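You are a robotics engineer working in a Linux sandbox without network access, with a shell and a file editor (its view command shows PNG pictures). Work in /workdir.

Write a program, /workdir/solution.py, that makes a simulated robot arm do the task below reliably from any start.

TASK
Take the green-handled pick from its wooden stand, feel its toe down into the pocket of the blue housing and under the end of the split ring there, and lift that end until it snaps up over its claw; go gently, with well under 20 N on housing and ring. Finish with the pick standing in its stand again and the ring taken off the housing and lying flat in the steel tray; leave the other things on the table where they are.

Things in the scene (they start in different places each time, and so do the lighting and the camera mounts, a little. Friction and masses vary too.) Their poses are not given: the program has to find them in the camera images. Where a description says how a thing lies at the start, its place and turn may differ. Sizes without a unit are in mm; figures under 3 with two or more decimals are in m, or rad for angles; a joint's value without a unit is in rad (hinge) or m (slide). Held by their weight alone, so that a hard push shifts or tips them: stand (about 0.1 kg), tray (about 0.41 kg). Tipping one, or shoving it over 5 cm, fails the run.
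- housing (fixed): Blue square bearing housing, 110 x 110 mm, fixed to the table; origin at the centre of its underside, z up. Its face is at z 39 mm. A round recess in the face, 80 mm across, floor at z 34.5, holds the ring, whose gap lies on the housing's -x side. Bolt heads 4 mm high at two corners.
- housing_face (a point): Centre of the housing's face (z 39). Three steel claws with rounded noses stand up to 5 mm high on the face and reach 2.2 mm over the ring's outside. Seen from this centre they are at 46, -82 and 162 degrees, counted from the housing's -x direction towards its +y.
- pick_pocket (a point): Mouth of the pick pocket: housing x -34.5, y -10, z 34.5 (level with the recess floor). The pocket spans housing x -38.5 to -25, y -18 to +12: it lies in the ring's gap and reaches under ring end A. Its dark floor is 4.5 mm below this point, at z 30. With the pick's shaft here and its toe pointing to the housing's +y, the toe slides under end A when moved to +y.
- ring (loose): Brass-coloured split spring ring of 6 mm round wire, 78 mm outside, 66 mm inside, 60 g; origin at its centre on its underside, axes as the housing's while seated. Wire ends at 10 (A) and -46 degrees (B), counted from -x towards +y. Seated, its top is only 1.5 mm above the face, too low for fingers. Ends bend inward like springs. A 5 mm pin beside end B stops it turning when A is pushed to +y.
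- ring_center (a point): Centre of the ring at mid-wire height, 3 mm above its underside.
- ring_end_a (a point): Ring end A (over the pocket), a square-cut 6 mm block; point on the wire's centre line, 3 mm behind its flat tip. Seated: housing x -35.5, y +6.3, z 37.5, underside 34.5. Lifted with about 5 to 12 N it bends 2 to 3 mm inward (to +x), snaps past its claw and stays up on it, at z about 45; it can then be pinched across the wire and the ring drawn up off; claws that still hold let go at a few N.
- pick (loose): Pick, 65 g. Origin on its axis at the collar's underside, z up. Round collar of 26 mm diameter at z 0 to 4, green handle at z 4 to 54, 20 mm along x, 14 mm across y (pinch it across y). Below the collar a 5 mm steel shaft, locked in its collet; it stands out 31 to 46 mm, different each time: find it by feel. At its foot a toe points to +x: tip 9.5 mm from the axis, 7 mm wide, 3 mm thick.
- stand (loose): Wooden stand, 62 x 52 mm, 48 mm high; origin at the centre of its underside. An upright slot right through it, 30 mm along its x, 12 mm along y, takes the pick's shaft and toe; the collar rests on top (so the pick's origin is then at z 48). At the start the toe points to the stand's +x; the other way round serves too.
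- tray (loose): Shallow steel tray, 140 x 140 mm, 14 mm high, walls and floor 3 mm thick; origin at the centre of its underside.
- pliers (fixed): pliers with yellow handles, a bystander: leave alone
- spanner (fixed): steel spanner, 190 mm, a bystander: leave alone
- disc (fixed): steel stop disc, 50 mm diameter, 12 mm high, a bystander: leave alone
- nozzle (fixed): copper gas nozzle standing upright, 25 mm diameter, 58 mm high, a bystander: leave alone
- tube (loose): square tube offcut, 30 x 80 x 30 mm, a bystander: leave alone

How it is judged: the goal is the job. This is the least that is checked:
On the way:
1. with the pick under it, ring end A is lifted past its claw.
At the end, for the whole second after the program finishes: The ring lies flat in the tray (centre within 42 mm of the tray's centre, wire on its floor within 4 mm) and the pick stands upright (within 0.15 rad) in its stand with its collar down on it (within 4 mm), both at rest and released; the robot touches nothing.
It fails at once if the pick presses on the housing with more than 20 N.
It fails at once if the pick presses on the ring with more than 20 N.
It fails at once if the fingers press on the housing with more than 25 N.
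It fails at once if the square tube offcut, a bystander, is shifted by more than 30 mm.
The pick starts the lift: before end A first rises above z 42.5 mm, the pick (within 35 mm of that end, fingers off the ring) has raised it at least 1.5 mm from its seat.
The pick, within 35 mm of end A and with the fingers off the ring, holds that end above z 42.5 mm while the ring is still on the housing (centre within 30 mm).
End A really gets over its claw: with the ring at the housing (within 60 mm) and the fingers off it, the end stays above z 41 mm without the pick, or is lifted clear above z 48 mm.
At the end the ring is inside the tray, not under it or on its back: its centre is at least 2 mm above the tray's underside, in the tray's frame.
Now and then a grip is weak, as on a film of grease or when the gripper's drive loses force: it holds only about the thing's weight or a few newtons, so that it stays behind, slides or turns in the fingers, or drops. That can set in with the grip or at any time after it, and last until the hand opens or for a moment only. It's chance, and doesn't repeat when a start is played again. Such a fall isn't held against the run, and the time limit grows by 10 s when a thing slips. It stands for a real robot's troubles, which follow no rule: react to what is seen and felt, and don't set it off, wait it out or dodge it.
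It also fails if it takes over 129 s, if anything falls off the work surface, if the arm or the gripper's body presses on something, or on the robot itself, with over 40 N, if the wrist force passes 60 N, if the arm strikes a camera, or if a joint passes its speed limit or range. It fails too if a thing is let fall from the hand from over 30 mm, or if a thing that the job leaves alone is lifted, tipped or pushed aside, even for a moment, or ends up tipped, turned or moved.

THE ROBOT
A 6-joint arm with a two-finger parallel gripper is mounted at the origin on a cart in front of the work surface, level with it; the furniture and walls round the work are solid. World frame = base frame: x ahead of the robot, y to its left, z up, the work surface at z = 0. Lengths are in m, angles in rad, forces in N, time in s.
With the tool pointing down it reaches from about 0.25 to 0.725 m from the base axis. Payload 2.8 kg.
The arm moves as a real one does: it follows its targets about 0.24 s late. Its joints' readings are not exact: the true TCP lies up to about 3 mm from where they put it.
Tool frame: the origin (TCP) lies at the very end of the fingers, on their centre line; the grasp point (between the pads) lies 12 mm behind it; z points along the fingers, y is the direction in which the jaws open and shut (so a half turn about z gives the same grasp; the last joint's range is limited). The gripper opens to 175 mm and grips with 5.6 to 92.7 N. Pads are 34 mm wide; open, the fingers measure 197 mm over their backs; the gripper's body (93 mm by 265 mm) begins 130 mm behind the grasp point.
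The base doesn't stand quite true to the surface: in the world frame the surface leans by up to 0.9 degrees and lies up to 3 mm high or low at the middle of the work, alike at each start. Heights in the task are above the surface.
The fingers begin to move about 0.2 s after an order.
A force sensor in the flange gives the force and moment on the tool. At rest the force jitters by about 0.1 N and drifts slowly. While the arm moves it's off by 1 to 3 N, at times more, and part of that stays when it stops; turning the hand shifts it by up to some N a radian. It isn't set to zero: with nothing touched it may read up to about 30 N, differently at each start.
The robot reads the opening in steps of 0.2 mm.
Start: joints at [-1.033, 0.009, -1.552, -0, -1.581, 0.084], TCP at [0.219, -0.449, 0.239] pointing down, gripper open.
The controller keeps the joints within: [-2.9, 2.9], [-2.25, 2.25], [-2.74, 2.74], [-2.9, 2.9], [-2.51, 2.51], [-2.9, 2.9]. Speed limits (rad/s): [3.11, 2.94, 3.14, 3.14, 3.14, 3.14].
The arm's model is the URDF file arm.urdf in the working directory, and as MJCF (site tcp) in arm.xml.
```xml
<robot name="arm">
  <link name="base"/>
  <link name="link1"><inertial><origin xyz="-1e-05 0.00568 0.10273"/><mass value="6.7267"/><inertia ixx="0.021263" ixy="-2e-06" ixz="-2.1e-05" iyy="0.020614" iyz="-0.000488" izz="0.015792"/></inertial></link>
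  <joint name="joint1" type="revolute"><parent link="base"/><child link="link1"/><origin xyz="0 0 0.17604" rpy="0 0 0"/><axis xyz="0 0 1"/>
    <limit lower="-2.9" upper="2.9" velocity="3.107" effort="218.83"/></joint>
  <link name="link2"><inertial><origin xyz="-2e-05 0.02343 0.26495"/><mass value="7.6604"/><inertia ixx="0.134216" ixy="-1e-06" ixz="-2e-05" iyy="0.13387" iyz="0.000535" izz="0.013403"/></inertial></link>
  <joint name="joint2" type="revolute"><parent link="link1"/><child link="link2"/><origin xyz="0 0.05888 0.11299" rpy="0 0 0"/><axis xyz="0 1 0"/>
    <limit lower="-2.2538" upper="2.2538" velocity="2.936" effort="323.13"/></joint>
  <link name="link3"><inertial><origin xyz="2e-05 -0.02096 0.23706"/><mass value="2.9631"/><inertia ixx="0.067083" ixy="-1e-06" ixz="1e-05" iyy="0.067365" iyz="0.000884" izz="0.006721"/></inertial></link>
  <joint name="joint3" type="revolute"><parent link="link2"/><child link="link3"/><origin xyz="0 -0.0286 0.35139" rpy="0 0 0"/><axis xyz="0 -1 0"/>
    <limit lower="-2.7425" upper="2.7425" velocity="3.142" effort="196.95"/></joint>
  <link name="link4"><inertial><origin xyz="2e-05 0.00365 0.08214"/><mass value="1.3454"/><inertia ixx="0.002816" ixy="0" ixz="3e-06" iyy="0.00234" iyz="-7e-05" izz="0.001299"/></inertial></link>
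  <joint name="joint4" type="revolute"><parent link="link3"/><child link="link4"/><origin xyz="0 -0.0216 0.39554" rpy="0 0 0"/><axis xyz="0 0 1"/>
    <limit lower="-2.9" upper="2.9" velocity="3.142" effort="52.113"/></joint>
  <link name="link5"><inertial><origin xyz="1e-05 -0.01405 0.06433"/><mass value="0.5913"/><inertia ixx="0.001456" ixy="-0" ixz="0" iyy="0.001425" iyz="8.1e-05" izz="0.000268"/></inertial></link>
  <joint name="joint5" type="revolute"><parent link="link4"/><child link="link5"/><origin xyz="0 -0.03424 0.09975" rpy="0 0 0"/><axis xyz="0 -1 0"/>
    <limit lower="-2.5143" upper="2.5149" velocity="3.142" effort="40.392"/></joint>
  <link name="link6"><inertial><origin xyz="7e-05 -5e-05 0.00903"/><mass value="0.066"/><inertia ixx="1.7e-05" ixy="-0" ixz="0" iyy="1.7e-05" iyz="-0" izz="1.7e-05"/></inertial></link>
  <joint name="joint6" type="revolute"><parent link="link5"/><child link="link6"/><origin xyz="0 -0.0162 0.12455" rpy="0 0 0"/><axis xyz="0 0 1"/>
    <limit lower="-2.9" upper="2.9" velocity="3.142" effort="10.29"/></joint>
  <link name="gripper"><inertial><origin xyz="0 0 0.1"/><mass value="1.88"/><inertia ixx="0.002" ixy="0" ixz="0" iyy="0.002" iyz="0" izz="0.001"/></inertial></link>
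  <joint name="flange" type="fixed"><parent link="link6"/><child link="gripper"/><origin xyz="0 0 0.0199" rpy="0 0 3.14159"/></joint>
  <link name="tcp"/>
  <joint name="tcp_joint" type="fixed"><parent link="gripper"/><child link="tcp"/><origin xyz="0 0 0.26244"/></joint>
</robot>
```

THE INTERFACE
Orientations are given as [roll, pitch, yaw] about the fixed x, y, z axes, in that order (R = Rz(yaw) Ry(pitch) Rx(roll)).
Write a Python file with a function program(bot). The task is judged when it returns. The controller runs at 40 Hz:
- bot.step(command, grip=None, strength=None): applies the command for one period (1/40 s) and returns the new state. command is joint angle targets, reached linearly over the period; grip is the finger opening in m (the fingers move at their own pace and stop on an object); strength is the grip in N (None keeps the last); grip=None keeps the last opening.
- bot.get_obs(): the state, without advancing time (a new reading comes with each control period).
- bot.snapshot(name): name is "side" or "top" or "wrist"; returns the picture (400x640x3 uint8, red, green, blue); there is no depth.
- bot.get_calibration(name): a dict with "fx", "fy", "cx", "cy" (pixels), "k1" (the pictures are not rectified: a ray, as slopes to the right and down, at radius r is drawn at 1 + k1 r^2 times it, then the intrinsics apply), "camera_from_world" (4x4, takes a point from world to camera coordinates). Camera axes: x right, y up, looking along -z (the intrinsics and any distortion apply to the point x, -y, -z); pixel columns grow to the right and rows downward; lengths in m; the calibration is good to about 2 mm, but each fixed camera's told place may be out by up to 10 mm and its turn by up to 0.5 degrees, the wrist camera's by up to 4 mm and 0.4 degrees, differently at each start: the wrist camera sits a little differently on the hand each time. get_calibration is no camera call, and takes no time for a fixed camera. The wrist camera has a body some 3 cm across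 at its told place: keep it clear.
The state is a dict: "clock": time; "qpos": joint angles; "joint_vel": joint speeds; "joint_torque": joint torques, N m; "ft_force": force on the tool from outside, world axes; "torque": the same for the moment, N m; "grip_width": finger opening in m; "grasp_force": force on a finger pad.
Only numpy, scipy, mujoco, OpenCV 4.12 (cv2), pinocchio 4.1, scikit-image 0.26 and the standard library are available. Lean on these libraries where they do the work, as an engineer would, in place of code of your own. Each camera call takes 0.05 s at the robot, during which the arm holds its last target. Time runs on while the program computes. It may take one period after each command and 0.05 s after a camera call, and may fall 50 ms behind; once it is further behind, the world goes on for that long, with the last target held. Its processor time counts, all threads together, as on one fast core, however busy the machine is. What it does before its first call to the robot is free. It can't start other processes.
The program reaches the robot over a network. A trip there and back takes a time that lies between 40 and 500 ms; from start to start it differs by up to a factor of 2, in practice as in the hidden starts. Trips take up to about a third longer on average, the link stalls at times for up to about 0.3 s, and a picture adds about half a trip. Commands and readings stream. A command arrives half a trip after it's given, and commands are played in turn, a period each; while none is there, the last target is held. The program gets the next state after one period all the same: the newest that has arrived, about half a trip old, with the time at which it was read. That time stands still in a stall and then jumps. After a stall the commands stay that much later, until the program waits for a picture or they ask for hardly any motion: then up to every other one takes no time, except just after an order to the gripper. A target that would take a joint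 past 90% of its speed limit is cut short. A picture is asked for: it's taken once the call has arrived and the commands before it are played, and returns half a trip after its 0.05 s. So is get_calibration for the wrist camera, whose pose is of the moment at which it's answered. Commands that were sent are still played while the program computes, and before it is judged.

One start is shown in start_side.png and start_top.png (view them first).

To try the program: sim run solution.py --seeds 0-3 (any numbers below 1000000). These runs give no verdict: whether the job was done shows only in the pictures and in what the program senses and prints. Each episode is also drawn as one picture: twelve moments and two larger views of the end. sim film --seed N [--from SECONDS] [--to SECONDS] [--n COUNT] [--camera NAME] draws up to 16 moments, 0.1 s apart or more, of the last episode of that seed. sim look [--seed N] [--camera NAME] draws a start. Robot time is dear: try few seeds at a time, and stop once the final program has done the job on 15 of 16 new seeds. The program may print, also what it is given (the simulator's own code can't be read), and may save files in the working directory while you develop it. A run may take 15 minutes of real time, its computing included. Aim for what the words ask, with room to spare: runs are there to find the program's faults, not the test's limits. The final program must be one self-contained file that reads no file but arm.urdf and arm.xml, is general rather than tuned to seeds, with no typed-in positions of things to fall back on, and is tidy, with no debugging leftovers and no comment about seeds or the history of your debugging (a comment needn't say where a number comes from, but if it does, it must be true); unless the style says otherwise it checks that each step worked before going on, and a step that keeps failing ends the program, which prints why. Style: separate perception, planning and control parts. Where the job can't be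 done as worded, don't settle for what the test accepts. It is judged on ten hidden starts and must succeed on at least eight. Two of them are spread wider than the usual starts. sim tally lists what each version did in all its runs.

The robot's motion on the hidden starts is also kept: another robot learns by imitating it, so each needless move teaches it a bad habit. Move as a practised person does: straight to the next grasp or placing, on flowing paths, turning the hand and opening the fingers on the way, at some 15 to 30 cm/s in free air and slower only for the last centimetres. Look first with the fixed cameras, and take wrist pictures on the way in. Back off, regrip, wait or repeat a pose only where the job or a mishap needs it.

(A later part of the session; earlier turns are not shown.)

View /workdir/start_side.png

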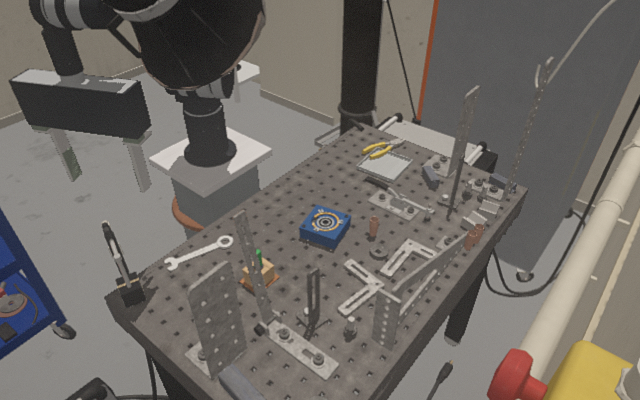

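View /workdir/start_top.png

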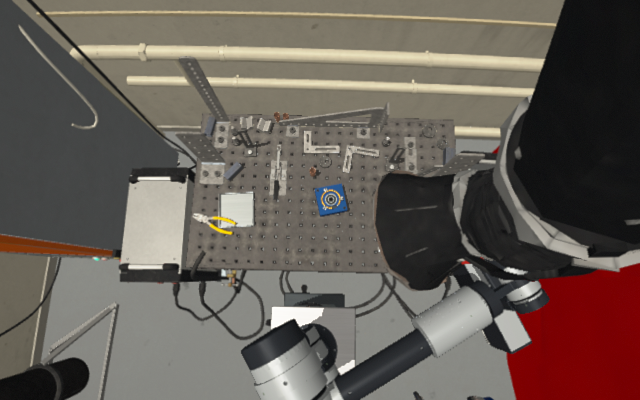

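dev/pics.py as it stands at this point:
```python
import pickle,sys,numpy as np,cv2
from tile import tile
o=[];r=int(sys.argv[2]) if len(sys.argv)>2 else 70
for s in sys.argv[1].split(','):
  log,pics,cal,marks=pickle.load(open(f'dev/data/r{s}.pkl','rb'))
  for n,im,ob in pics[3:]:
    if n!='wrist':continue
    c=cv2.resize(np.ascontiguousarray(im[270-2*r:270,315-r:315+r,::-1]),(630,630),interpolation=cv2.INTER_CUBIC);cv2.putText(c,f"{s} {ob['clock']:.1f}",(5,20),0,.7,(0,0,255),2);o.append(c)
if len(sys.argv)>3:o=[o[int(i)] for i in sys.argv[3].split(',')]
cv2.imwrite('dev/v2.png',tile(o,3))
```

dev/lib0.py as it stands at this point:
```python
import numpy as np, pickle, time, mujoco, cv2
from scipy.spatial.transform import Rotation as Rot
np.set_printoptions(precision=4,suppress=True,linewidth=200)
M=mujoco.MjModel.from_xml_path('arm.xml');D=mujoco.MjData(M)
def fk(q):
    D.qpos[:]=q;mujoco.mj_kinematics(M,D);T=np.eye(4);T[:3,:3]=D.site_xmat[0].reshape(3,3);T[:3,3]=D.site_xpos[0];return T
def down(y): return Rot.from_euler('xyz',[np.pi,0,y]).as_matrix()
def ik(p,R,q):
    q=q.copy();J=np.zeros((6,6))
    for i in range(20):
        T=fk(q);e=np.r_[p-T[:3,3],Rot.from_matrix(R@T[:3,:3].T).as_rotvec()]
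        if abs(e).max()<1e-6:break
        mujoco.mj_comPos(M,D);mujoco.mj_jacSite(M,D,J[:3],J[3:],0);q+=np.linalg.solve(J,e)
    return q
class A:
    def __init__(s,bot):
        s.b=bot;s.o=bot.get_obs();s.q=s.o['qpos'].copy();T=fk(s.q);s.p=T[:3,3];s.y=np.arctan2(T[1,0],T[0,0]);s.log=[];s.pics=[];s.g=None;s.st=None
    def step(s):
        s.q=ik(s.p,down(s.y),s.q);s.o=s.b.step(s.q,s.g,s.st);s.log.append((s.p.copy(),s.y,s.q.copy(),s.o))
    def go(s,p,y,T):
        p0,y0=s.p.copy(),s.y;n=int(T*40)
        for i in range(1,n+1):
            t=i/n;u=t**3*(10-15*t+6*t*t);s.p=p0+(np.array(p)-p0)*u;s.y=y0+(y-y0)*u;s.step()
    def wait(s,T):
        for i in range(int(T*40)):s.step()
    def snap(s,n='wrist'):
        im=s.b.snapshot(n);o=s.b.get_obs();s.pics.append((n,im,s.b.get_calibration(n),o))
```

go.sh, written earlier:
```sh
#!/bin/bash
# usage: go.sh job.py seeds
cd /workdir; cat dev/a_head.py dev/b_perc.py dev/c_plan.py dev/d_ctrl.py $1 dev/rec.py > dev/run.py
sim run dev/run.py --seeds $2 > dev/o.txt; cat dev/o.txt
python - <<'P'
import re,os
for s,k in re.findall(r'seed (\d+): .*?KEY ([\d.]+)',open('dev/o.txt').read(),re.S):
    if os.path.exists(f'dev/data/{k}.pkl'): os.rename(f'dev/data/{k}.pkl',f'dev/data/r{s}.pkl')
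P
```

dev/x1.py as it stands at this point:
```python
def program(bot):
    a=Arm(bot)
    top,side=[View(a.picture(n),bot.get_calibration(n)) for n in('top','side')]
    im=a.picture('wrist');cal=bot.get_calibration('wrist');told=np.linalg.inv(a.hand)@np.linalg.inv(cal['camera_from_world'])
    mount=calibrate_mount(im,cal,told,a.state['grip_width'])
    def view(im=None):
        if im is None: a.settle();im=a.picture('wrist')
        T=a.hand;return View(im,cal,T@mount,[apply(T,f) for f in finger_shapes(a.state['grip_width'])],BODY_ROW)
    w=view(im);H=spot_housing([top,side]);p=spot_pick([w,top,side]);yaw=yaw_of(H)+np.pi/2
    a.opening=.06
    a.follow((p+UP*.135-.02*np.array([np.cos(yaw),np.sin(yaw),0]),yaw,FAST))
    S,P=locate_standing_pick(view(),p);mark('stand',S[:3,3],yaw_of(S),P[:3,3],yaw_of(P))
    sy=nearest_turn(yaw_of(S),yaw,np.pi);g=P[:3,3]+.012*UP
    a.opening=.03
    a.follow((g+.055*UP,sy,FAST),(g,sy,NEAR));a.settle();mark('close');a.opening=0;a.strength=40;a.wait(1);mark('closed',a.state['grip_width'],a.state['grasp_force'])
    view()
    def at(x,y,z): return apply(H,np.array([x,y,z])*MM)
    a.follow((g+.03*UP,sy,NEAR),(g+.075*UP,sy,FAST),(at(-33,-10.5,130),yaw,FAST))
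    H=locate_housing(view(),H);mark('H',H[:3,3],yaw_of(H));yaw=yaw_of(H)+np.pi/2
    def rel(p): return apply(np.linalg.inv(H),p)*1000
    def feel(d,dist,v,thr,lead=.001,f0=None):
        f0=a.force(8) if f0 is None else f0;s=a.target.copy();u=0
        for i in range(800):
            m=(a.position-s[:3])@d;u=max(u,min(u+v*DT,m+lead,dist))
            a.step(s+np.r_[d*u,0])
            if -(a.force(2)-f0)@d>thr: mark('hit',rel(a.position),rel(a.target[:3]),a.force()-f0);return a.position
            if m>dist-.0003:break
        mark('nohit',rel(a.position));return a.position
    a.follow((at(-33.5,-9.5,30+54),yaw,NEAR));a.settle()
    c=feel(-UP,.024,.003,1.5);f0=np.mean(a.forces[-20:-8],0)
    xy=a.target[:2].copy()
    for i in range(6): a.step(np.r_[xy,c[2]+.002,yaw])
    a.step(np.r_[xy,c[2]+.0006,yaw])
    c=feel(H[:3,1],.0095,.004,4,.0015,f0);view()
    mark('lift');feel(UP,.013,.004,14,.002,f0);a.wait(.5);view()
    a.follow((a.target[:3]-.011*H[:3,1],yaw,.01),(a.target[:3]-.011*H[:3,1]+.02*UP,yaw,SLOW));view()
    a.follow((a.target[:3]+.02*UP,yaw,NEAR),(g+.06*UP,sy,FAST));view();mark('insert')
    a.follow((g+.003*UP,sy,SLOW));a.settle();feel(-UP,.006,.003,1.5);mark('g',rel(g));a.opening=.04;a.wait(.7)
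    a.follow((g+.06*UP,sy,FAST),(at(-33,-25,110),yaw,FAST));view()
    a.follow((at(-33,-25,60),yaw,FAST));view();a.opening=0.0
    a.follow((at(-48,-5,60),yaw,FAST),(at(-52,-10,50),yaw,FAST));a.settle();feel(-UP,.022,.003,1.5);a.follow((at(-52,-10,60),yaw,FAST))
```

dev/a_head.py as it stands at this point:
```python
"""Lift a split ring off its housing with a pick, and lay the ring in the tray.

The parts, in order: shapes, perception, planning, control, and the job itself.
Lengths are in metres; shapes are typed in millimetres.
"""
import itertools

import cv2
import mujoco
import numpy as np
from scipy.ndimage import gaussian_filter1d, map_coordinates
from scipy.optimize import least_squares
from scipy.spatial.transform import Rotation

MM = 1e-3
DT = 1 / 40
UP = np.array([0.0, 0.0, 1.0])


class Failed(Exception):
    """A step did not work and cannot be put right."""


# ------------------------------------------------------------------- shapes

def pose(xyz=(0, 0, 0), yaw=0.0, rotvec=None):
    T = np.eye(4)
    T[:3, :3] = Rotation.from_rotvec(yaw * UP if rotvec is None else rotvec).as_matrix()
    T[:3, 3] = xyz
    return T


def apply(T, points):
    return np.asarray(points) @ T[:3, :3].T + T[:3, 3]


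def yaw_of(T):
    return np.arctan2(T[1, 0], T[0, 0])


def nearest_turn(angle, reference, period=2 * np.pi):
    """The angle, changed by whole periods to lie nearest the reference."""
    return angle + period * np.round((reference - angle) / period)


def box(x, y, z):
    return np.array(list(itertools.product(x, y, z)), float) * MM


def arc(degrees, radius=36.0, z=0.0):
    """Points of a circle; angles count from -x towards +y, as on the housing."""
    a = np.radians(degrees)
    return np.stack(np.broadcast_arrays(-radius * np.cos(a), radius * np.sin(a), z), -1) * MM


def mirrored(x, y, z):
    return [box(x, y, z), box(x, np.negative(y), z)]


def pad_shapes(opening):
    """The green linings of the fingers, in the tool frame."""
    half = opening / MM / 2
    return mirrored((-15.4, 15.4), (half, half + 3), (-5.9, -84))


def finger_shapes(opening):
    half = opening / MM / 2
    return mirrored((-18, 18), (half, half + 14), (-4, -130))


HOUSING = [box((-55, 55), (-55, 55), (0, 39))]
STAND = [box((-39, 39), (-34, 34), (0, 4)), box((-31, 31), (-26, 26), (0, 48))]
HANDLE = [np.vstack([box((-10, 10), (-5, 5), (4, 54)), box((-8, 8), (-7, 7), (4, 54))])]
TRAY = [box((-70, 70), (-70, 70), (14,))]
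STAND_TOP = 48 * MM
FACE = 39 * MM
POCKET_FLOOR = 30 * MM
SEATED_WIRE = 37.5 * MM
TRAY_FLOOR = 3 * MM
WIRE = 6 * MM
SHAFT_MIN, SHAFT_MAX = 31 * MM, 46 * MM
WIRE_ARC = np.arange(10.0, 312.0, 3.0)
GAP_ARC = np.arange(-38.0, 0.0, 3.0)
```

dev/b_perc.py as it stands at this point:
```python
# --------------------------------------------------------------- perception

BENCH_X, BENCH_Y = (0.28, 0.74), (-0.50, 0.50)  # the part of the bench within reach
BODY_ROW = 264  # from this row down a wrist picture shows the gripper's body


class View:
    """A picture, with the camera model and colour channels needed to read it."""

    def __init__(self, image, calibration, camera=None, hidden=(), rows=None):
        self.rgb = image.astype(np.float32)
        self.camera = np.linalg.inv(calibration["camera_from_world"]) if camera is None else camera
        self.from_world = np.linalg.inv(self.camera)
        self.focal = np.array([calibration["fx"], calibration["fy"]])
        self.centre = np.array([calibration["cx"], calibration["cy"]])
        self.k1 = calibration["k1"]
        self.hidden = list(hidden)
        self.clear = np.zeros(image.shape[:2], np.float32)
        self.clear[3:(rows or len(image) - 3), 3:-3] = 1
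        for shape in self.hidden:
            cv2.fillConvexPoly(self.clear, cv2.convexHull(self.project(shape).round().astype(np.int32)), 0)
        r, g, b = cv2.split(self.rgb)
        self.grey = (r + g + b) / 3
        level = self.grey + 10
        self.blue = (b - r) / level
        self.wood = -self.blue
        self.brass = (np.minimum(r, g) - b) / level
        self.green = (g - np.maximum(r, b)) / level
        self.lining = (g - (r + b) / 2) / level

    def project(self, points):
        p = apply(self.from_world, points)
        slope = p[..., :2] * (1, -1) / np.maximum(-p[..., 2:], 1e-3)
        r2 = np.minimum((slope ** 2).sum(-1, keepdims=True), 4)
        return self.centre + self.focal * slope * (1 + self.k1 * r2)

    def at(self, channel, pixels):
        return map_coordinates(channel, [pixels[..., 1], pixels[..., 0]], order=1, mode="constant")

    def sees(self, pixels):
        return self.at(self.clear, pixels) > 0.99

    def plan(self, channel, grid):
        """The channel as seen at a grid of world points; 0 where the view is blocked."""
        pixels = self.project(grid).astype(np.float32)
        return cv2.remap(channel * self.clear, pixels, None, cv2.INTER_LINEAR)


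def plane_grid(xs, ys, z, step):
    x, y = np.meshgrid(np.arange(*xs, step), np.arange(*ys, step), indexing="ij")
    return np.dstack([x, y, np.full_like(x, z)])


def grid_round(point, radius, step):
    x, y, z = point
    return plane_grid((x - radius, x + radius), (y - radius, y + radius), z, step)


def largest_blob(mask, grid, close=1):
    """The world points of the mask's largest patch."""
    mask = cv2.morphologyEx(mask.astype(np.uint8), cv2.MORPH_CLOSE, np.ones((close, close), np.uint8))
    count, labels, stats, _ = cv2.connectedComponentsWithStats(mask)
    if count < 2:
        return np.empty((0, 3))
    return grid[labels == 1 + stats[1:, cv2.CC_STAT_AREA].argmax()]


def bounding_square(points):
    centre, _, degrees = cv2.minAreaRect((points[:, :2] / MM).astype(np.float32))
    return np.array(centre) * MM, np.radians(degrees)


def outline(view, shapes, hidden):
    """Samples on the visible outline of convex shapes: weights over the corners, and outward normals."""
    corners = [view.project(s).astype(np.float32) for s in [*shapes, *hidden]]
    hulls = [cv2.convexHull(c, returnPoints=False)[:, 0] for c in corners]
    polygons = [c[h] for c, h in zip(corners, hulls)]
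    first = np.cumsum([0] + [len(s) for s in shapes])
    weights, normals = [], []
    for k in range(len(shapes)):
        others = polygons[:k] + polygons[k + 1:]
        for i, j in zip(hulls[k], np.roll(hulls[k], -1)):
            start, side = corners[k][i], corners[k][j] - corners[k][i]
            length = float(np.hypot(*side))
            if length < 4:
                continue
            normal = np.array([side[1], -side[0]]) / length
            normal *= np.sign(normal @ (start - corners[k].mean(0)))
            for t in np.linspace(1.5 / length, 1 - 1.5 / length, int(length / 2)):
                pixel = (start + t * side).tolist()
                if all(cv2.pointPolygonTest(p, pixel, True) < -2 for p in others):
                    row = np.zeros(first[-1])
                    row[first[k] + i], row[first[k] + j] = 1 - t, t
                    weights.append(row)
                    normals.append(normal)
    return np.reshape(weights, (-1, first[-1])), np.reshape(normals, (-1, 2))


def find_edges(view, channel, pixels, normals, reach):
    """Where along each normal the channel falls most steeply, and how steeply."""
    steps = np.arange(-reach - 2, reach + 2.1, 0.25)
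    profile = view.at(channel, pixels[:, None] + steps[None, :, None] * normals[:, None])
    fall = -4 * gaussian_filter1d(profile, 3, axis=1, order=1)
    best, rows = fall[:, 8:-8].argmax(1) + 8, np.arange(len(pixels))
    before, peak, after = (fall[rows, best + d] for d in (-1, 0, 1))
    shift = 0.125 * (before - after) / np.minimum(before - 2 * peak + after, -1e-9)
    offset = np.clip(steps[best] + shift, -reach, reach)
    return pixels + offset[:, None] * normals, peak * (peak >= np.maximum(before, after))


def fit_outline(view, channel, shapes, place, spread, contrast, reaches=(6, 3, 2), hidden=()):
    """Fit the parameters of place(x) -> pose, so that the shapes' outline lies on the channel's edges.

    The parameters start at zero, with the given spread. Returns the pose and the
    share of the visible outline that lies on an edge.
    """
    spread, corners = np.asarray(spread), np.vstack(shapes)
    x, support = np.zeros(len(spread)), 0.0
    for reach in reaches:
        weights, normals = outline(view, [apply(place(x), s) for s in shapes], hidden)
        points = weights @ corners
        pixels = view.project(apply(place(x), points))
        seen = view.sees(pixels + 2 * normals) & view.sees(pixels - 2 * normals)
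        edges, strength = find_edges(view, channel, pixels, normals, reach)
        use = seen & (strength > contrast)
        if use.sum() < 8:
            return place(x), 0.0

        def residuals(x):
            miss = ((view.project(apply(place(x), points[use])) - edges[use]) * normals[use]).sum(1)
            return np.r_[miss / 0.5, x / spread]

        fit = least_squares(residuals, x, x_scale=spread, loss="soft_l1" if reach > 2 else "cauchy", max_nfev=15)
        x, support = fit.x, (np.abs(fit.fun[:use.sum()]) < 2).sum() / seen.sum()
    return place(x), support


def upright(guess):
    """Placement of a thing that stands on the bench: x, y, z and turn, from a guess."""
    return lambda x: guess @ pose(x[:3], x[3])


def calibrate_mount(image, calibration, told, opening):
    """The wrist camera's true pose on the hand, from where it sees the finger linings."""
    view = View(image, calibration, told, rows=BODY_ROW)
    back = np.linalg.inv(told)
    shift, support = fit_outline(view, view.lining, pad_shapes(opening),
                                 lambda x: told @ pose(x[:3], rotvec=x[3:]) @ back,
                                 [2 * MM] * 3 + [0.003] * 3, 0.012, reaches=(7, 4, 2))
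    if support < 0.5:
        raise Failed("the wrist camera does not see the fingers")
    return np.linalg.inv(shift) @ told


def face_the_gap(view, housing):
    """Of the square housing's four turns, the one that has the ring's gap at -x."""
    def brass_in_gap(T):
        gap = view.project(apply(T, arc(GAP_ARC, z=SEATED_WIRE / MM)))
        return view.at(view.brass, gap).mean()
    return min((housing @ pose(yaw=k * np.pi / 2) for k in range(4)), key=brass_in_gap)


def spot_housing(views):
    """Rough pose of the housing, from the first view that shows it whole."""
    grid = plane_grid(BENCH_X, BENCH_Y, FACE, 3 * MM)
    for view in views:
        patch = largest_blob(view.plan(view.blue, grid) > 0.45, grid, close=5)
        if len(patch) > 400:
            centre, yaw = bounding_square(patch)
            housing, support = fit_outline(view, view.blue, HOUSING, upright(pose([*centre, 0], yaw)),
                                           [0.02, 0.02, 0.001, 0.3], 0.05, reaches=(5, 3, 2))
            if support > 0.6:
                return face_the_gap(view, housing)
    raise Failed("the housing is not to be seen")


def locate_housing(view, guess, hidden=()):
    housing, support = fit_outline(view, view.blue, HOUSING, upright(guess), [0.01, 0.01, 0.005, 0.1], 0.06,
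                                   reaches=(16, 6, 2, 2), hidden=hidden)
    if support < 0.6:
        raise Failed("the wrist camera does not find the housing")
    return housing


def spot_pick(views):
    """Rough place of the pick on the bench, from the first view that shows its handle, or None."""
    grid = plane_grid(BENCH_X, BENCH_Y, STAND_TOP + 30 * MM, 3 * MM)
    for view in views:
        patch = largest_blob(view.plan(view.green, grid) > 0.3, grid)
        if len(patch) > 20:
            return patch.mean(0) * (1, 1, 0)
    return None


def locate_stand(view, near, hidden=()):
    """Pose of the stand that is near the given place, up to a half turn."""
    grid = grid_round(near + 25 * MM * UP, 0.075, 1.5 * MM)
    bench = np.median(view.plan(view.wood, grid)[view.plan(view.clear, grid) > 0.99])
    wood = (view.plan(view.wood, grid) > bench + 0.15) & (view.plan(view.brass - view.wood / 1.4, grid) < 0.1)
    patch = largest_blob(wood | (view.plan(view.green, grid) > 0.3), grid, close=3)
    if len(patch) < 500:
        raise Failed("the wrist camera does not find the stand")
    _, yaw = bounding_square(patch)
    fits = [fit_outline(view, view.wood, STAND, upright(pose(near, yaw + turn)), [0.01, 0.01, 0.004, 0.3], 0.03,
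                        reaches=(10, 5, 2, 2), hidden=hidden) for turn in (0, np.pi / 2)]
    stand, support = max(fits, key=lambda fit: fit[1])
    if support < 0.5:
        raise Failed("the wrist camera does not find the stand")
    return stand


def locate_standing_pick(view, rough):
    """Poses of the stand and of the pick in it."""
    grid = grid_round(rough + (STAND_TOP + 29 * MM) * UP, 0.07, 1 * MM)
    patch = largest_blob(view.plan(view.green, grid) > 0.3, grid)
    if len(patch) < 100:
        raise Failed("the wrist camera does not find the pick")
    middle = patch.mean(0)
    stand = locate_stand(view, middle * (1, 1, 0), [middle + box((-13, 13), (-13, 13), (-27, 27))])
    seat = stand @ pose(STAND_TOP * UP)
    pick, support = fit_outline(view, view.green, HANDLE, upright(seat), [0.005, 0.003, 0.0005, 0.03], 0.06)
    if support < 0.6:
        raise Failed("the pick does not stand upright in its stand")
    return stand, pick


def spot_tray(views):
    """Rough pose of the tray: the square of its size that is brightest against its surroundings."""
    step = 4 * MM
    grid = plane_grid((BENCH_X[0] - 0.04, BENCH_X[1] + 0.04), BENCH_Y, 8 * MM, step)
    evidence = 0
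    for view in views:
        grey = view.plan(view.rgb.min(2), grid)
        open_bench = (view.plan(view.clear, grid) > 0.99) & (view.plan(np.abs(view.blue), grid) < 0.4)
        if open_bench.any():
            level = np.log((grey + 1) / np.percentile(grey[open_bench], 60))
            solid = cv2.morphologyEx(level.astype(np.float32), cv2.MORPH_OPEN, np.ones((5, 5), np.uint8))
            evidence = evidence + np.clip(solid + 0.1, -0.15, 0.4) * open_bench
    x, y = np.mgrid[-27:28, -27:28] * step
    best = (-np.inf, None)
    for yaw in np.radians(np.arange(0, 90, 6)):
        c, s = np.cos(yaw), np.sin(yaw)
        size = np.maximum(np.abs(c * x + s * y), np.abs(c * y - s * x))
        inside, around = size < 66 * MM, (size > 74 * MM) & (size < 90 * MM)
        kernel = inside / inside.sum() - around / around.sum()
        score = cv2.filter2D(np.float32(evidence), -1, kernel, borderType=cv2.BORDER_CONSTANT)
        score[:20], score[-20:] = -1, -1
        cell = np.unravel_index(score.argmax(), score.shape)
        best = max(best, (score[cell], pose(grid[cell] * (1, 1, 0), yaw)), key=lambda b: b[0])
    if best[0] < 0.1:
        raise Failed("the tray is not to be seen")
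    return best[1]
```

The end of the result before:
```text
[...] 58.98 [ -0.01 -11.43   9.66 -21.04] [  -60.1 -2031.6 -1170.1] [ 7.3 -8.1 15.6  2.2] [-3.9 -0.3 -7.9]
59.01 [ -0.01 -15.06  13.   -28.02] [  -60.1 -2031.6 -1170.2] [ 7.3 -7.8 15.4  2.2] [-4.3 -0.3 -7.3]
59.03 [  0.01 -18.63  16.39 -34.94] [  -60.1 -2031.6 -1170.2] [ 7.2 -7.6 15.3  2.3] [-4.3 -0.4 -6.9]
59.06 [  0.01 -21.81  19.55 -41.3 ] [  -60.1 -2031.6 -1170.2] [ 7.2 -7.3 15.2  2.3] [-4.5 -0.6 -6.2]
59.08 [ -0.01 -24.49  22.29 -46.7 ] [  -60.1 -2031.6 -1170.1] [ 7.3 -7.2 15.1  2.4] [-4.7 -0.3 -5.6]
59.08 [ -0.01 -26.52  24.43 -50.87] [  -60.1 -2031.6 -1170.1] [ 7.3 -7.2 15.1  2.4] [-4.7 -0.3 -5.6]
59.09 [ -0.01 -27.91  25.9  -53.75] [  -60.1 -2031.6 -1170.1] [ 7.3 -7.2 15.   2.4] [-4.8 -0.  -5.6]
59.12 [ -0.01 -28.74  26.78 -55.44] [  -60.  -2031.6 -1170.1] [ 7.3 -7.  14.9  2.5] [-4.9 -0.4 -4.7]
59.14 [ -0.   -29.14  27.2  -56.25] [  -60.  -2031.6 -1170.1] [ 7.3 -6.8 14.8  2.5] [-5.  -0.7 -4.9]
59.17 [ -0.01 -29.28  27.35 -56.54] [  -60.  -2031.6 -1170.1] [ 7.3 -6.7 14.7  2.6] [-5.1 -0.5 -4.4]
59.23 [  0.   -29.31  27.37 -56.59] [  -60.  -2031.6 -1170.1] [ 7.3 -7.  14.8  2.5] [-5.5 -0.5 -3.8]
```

```bash
cd /workdir; sed -i 's/(-5.9, -84))/(-1.6, -79.7))/; s/(half, half + 14), (-4, -130)/(half, half + 14), (0, -130)/' dev/a_head.py; sed -i 's/\[2 \* MM\] \* 3 + \[0.003\] \* 3, 0.012, reaches=(7, 4, 2))/[2 * MM, 2 * MM, 6 * MM] + [0.003] * 3, 0.012, reaches=(9, 4, 2))/' dev/b_perc.py
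python - <<'E'
s=open('dev/x1.py').read()
i=s.index("    a.follow((at(-33.5,-9.5,30+54)")
s=s[:i].replace("a.wait(1);mark('closed'","a.wait(.6);mark('closed'").replace("    view()\n","").replace("(g+.03*UP,sy,NEAR),(g+.075*UP,sy,FAST),","(g+.065*UP,sy,.15));view();a.follow(").replace("g=P[:3,3]+.012*UP","g=P[:3,3]+.014*UP")+'''    a.follow((at(-33.5,-9.5,30+60+3),yaw,NEAR));a.settle()
    c=feel(-UP,.024,.003,1.2);f0=np.mean(a.forces[-20:-8],0)
    xy=a.target[:2].copy()
    for i in range(12): a.step(np.r_[xy,c[2]+.003,yaw])
    a.follow((np.r_[xy,c[2]+.0007],yaw,.008))
    c=feel(H[:3,1],.0095,.004,4,.0018,f0)
    mark('lift');feel(UP,.011,.004,14,.0018,f0);view()
    b=a.target[:3]-.011*H[:3,1]
    a.follow((b,yaw,SLOW),(b+.01*UP,yaw,NEAR),(b+.04*UP,yaw,FAST),(g+.06*UP,sy,FAST));view();mark('insert')
    a.follow((g+.003*UP,sy,.05));a.settle();feel(-UP,.006,.003,1.2);mark('g',rel(g));a.opening=.03;a.wait(.4)
    py=yaw-np.radians(18);t=np.array([np.cos(py),np.sin(py),0]);e=apply(H,arc(18,35.5))-.0075*t
    a.follow((g+.06*UP,sy,FAST),(e+.1*UP,py,FAST),(e+.075*UP-.015*t,py,FAST));a.opening=.016;v=view()
    H=locate_housing(v,H);mark('H',H[:3,3],yaw_of(H));e=apply(H,arc(18,35.5))-.0075*t
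    a.follow((e+.055*UP,py,NEAR),(e+.045*UP,py,SLOW));a.settle();feel(-UP,.004,.003,1.2);view();mark('pinch')
    a.opening=0;a.strength=60;a.wait(.8);mark(a.state['grip_width']);view()
    feel(UP,.03,.012,14,.006);view();a.follow((e+.1*UP,py,NEAR));view();a.picture('side')
    Tr=spot_tray([top,side,w]);d=Tr[:3,3]+e-H[:3,3]
    a.follow((d+.1*UP,py,FAST),(d+.06*UP,py,FAST));view();mark('down')
    feel(-UP,.065,.008,4,.003);view();a.opening=.016;a.wait(.5);a.follow((d+.08*UP-.02*t,py,FAST));view()
'''
open('dev/x1.py','w').write(s)
E
dev/go.sh dev/x1.py 0; python dev/plot.py 0 13 60; python dev/pics.py 0 90 1,3,5,6,7,8,9,10,11
```

View /workdir/dev/v.png

View /workdir/dev/v2.png

```text
seed 0: ran (73.18 s, 0.27 s of it while the program computed)
  peaks (forces smoothed over 0.04 s; joint_speed as a share of its limit): {'wrist_N': 38.88, 'joint_speed': 0.3}
  printed:
    KEY 4.9153
    [5.1] stand [ 0.4762 -0.1732  0.0033] 1.19164819232389 [ 0.4765 -0.1731  0.0512] 1.178067914647459
    [6.9] close
    [7.6] closed 0.013795 39.995341300964355
    [12.3] H [0.4817 0.0668 0.0005] -0.3946832595848145
    [19.6] hit [-33.4628  -9.5172  83.578 ] [-33.5     -9.5     82.5832] [0.0846 0.2461 1.5356]
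    [24.3] nohit [-33.4539  -0.0598  84.2813]
    [24.3] lift
    [28.9] nohit [-33.6278   0.174   95.0221]
    [32.9] insert
    [37.2] hit [  87.4428 -223.476    64.7157] [  87.4601 -223.4933   63.7315] [-0.3229 -0.2246  0.9603]
    [37.2] g [  87.4601 -223.4933   64.6839]
    [40.6] H [0.482  0.0666 0.0009] -0.39584257078987584
    [44.8] nohit [-36.0903   3.8451  41.2535]
    [45.3] pinch
    [46.1] 0.00465
    [50.2] nohit [-36.0648   3.8621  70.7681]
    [56.1] down
    [67.1] hit [-213.144   204.6106    3.6027] [-213.1487  204.5145    0.7206] [-0.6077 -0.1325  6.1666]
seed 0 drawn, picture: /workdir/pics/film_30_0.png
1 run
```

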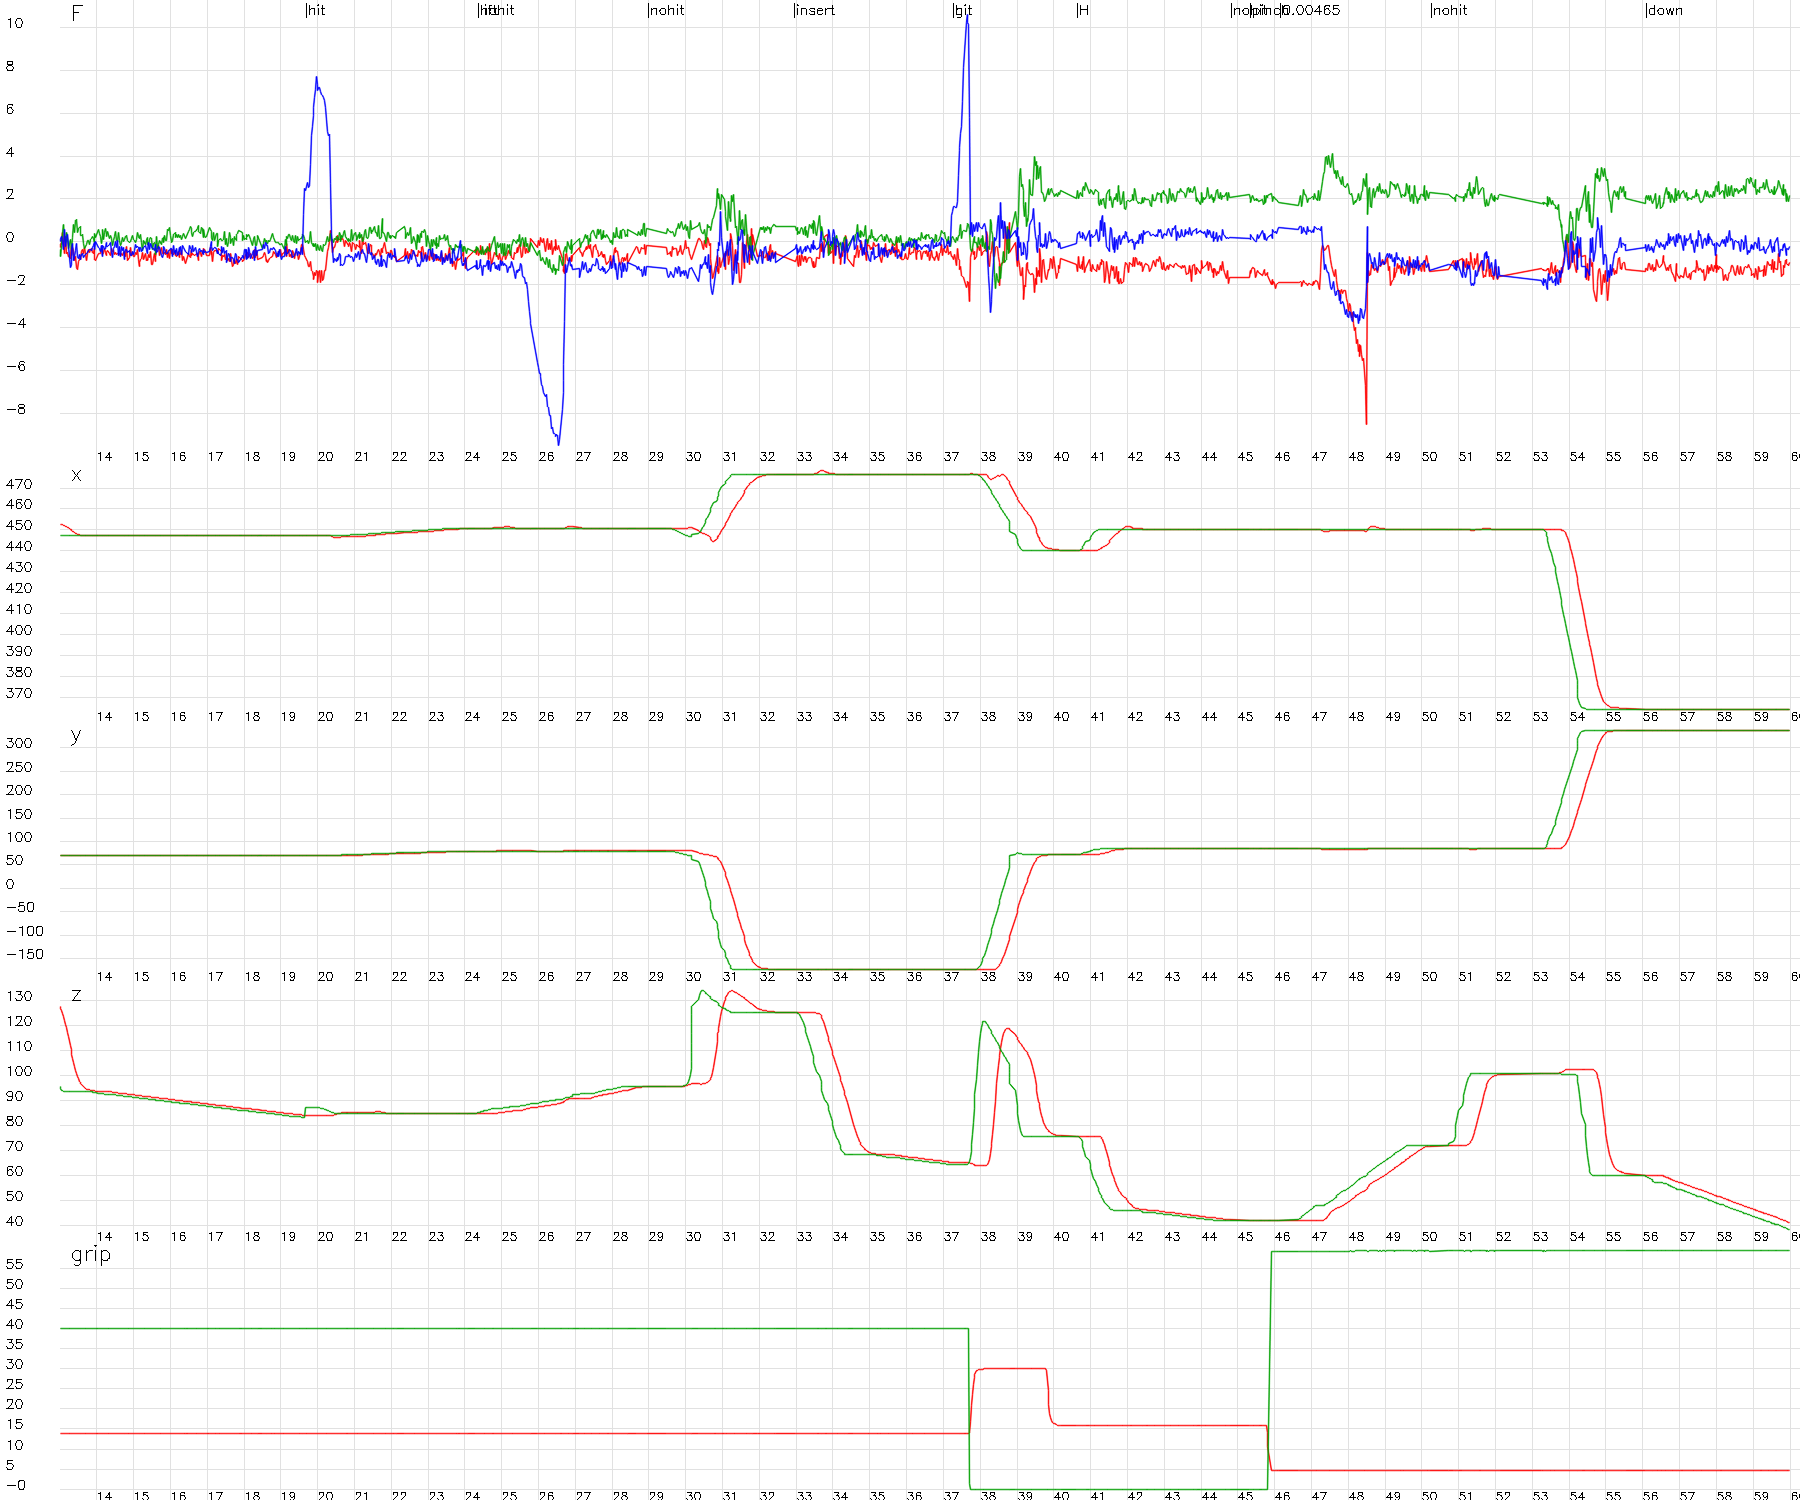

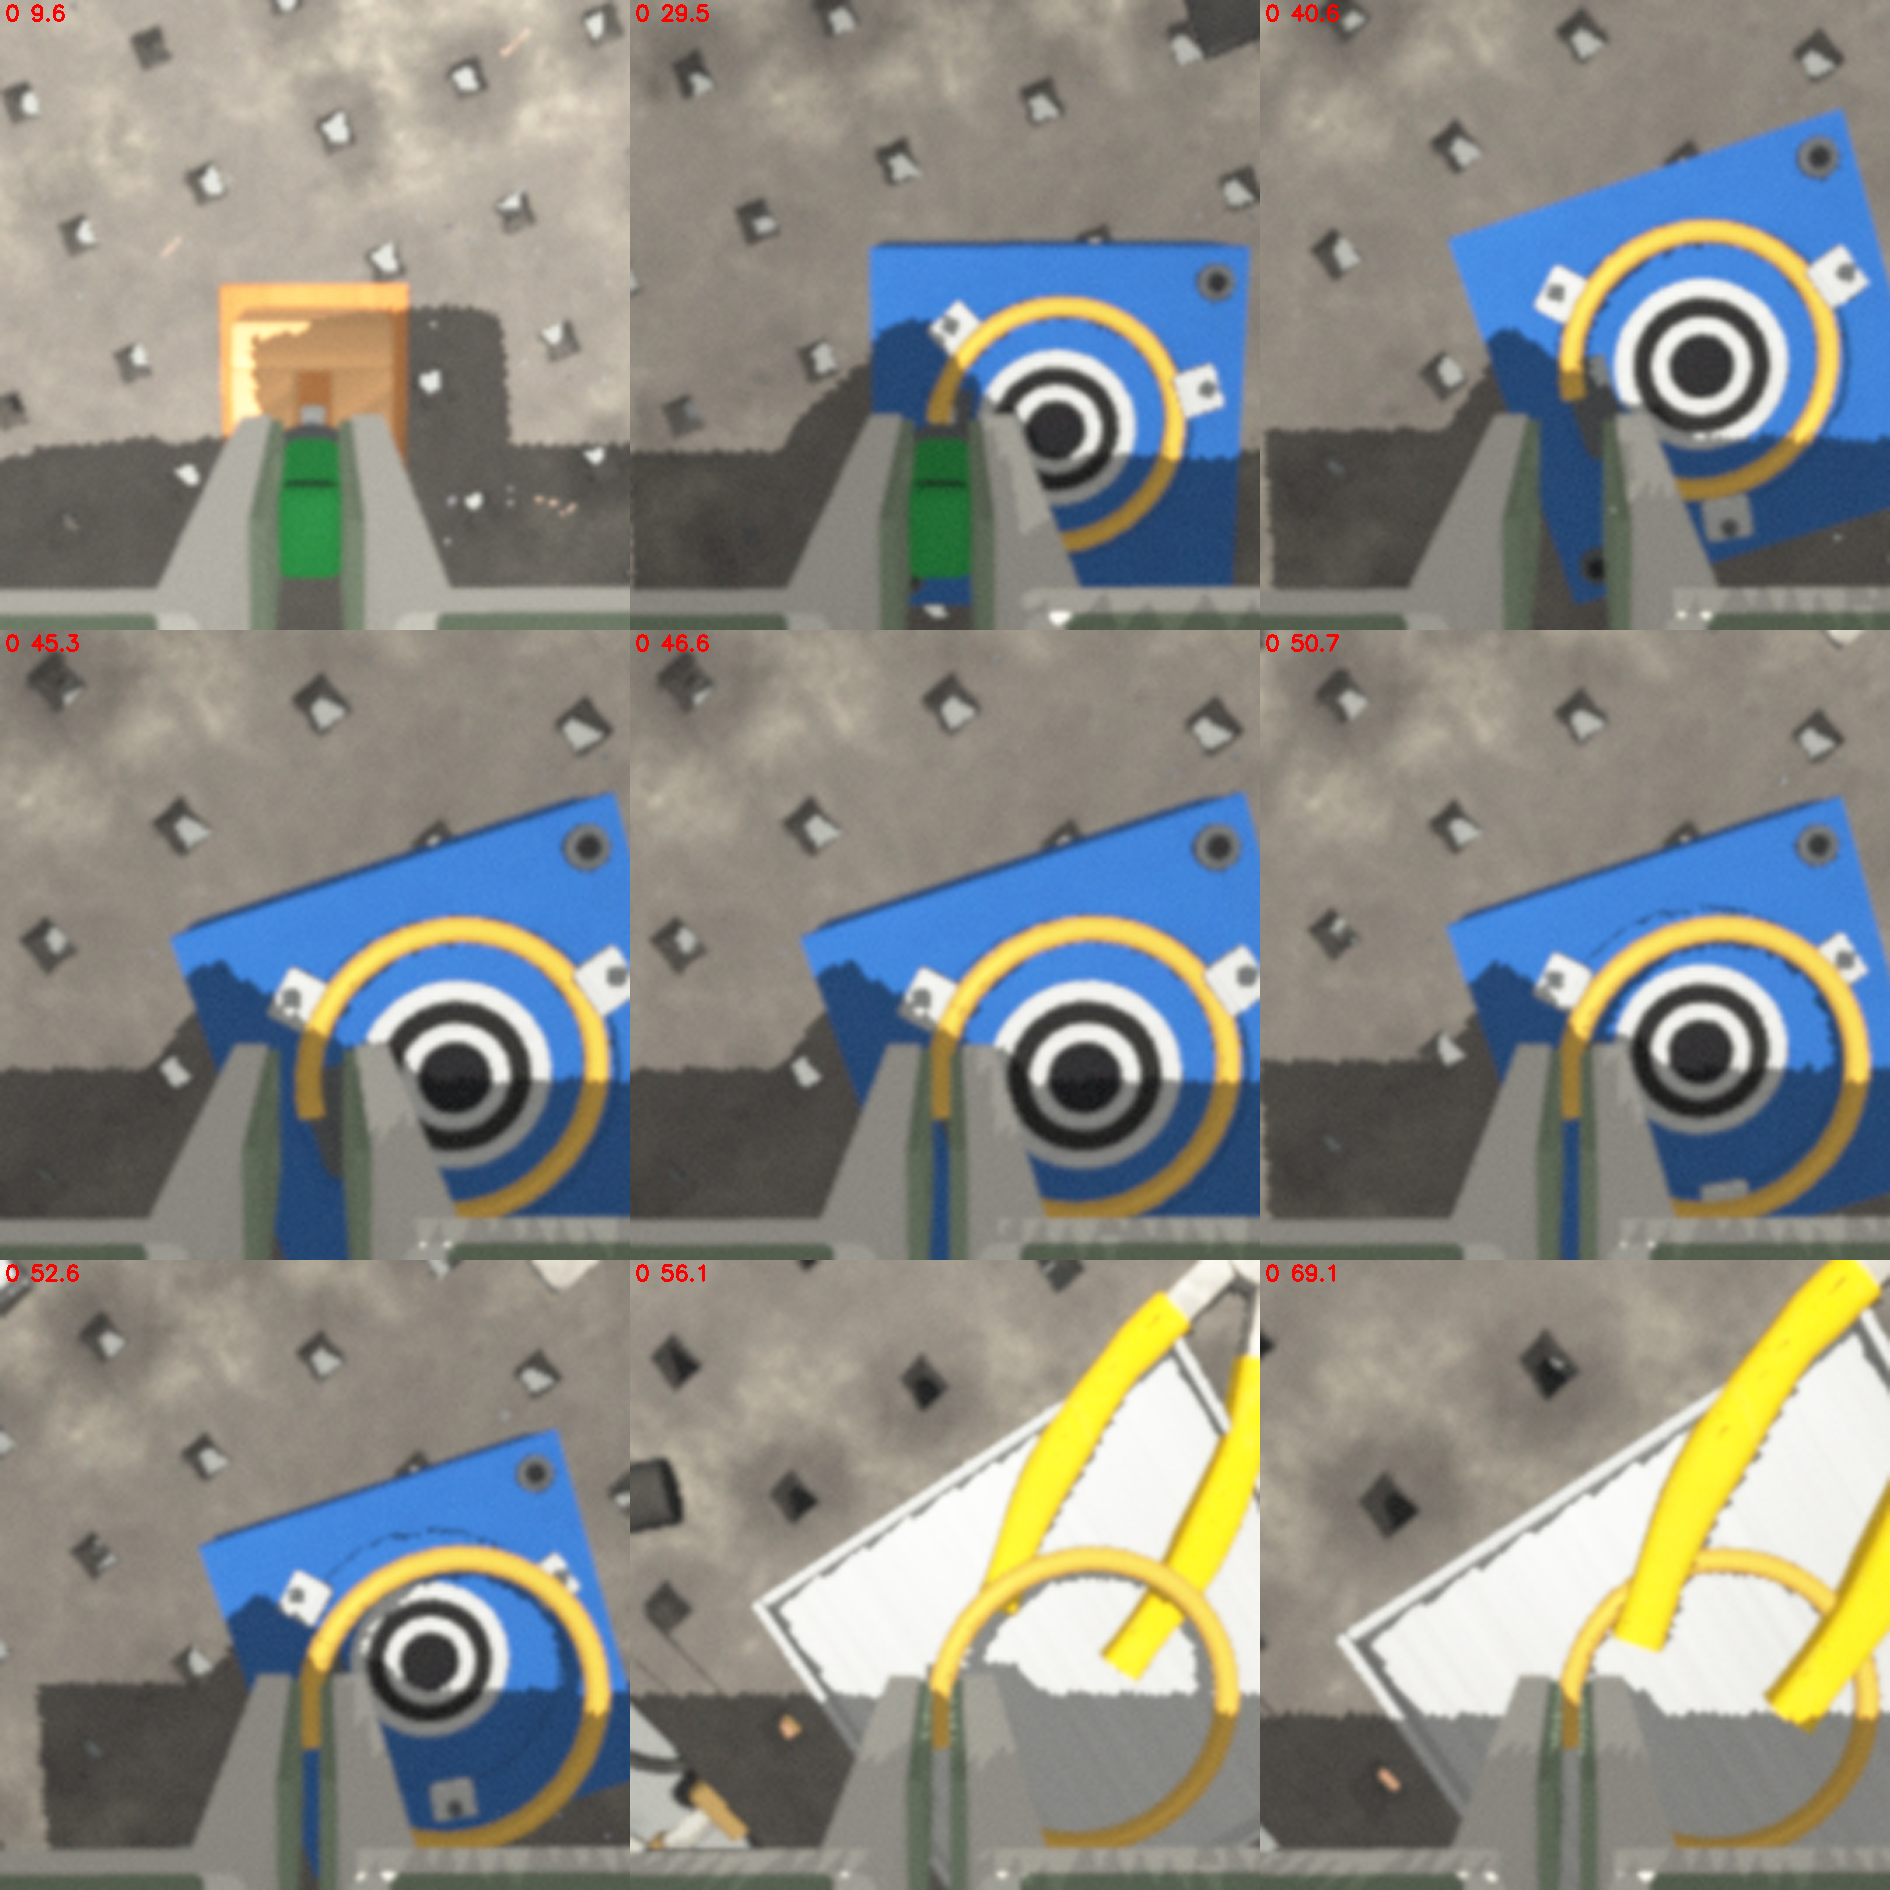

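```bash
cd /workdir; cp dev/data/r0.pkl dev/data/x0.pkl; cat > dev/b2_perc.py <<'E'
def locate_tray(view, guess):
    tray, support = fit_outline(view, np.log(view.rgb.min(2) + 10), TRAY, upright(guess), [0.02, 0.02, 0.003, 0.2],
                                0.05, reaches=(16, 8, 3, 2))
    if support < 0.35:
        raise Failed("the wrist camera does not find the tray")
    return tray


def locate_held_pick(view, expected):
    """The pick in the fingers, which lets it slide along its axis or swing. None if it is not there."""
    middle, back = pose(34 * MM * UP), pose(-34 * MM * UP)
    pick, support = fit_outline(view, view.green, HANDLE,
                                lambda x: expected @ middle @ pose((x[0], 0, x[1]), rotvec=(0, x[2], 0)) @ back,
                                [0.0004, 0.01, 0.1], 0.06, reaches=(18, 6, 2))
    return pick if support > 0.4 else None


def toe_shows(view, pick):
    """Over the stand: is there steel, and not wood, where the toe should peep out from under the collar?"""
    toe = view.project(apply(pick, box((8,), (-1, 1), (-34,))))
    slot = view.project(apply(pick, box((17,), (-1, 1), (-34,))))
    return view.at(view.wood, toe).mean() < 0.65 * view.at(view.wood, slot).mean()


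def wire_width(view, housing, degrees):
    """How wide the brass looks across the ring at this angle."""
    radii = np.arange(30, 43, 0.25)
    across = arc(degrees + np.arange(-3.0, 4.0)[:, None], radii, 43)
    brass = view.at(view.brass.clip(0), view.project(apply(housing, across))).mean(0)
    return (brass > brass.max() / 2).sum() * 0.25 * MM


def end_is_up(view, housing):
    """A seated ring is partly hidden by the claw's nose; a lifted one shows its whole width there."""
    return wire_width(view, housing, 46) > 4.8 * MM


def find_ring(view, grid):
    """Pose of the ring (origin at mid-wire) lying level at the grid's height, and how well it matches."""
    step = grid[1, 0, 0] - grid[0, 0, 0]
    brass = view.brass.clip(0, 0.45)
    reach = np.arange(-round(0.048 / step), round(0.048 / step) + 1) * step
    off_wire = np.abs(np.hypot(reach[:, None], reach) - 36 * MM)
    wire, beside = off_wire < 2.2 * MM, (off_wire > 5 * MM) & (off_wire < 9 * MM)
    score = cv2.filter2D(view.plan(brass, grid), -1, wire / wire.sum() - beside / beside.sum(),
                         borderType=cv2.BORDER_CONSTANT)
    centre = grid[np.unravel_index(score.argmax(), score.shape)]
    angles = np.arange(360.0)
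    pixels = view.project(centre + arc(angles))
    along = (view.at(brass, pixels) - 0.25) * view.sees(pixels)
    gap = np.arange(-41, 6)
    turn = min(range(360), key=lambda t: along[(t + gap) % 360].sum())
    return pose(centre, -np.radians(turn)), score.max()


def locate_held_ring(view, hand, in_hand):
    """The ring in the fingers, about whose tips it may have swung. None if it is not there."""
    swings = np.radians(list(itertools.product(range(-90, 91, 3), range(-90, 91, 6))))
    turns = Rotation.from_euler("xy", swings).as_matrix()
    brass = view.brass.clip(0, 0.45)

    def sample(radius):
        points = apply(in_hand, arc(WIRE_ARC[::3], radius)) @ turns.transpose(0, 2, 1)
        pixels = view.project(apply(hand, points))
        return view.at(brass, pixels) * view.sees(pixels)

    score = (sample(36) - np.minimum(sample(29), sample(43))).mean(1) - 0.02 * np.abs(swings).sum(1)
    if score.max() < 0.1:
        return None
    return hand @ pose(rotvec=Rotation.from_matrix(turns[score.argmax()]).as_rotvec()) @ in_hand


def pliers_near(view, tray):
    """World points of the yellow handles that lie at the tray."""
    grid = grid_round(tray[:3, 3] + 15 * MM * UP, 0.1, 4 * MM)
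    return grid[cv2.erode(view.plan(view.brass, grid), np.ones((2, 2))) > 0.85]


E
cat > dev/t2.py <<'E'
exec(''.join(open(f'dev/{n}.py').read() for n in ['a_head','b_perc','b2_perc']))
import pickle,time,sys
from lib0 import fk
np.set_printoptions(precision=4,suppress=True,linewidth=200)
def load(name):
    log,pics,cal,marks=pickle.load(open(f'dev/data/{name}.pkl','rb'));pics=[p for p in pics if p[0]=='wrist']
    T=fk(pics[0][2]['qpos']);told=np.linalg.inv(T)@np.linalg.inv(cal['wrist']['camera_from_world'])
    m=calibrate_mount(pics[0][1],cal['wrist'],told,.175);V=[]
    for n,im,o in pics:
        T=fk(o['qpos']);v=View(im,cal['wrist'],T@m,[apply(T,f) for f in finger_shapes(o['grip_width'])],BODY_ROW);v.hand=T;v.t=o['clock'];V.append(v)
    return V
if __name__=='__main__':
    V=load('x0');print([round(v.t,1) for v in V])
    H=locate_housing(V[3],pose((.48,.066,0),-.39))
    for i in (3,4,6,7): print('width',[wire_width(V[i],H,a) for a in (46,70,162)])
    for i in (2,3,4,5):
        e=V[i].hand@pose((0,0,.014),rotvec=(np.pi,0,0));p=locate_held_pick(V[i],e);d=np.linalg.inv(e)@p;print(d[:3,3]*1e3,np.degrees(d[0,2]),toe_shows(V[i],p))
    t=time.time();R,s=find_ring(V[6],grid_round(H[:3,3]+.042*UP,.09,.001));d=np.linalg.inv(H)@R;print(d[:3,3]*1e3,np.degrees(yaw_of(d)),s,time.time()-t)
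    ih=np.linalg.inv(V[8].hand)@R;ih[2,3]=-.004
    for i in (8,9,10,11,12,13):
        t=time.time();r=locate_held_ring(V[i],V[i].hand,ih);print(i,None if r is None else (apply(r,arc(WIRE_ARC))[:,2].min()-V[i].hand[2,3],r[:3,2]),time.time()-t)
    for i in (11,12,13): print(locate_tray(V[i],pose((.396,.32,0),-.1))[:3,3])
    print(find_ring(V[13],grid_round((.396,.32,.006),.1,.001)),len(pliers_near(V[11],pose((.396,.32,0)))))
E
python dev/t2.py
```

```text
[1.2, 5.1, 9.6, 12.3, 29.5, 32.9, 40.6, 45.3, 46.6, 50.7, 52.6, 56.1, 69.1, 71.7]
width [np.float64(0.00275), np.float64(0.00475), np.float64(0.0035)]
width [np.float64(0.00525), np.float64(0.00475), np.float64(0.00375)]
width [np.float64(0.00525), np.float64(0.0055), np.float64(0.0035)]
width [np.float64(0.0055), np.float64(0.0055), np.float64(0.0035)]
[-1.6704  0.      1.0016] 2.7965184260817963 True
[-1.6986 -0.      1.0602] 2.843524312136244 False
[-1.7433  0.      0.769 ] 2.921051650675073 True
[-1.6986  0.      0.975 ] 2.8442421082463976 True
[-0.769   1.8462 42.    ] 3.6136440766656266 0.32485268 0.02495121955871582
8 (np.float64(-0.003931311005063706), array([ 0.0117, -0.147 ,  0.9891])) 0.07079792022705078
9 (np.float64(-0.0039289198854364216), array([ 0.0116, -0.147 ,  0.9891])) 0.06886458396911621
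10 (np.float64(-0.003930344467299479), array([ 0.0116, -0.147 ,  0.9891])) 0.07065606117248535
11 (np.float64(-0.003929622724967774), array([ 0.0116, -0.147 ,  0.9891])) 0.06760430335998535
12 (np.float64(-0.0010500134847873021), array([-0.0283, -0.1133,  0.9932])) 0.06976866722106934
13 (np.float64(-0.033208518987386), array([ 0.0077, -0.8279,  0.5608])) 0.07017159461975098
[0.4007 0.3154 0.0015]
[0.4008 0.315  0.0012]
[0.4007 0.3153 0.0019]
(array([[ 0.9336,  0.3584,  0.    ,  0.397 ],
       [-0.3584,  0.9336,  0.    ,  0.321 ],
       [ 0.    ,  0.    ,  1.    ,  0.006 ],
       [ 0.    ,  0.    ,  0.    ,  1.    ]]), np.float32(0.2793822)) 56
```

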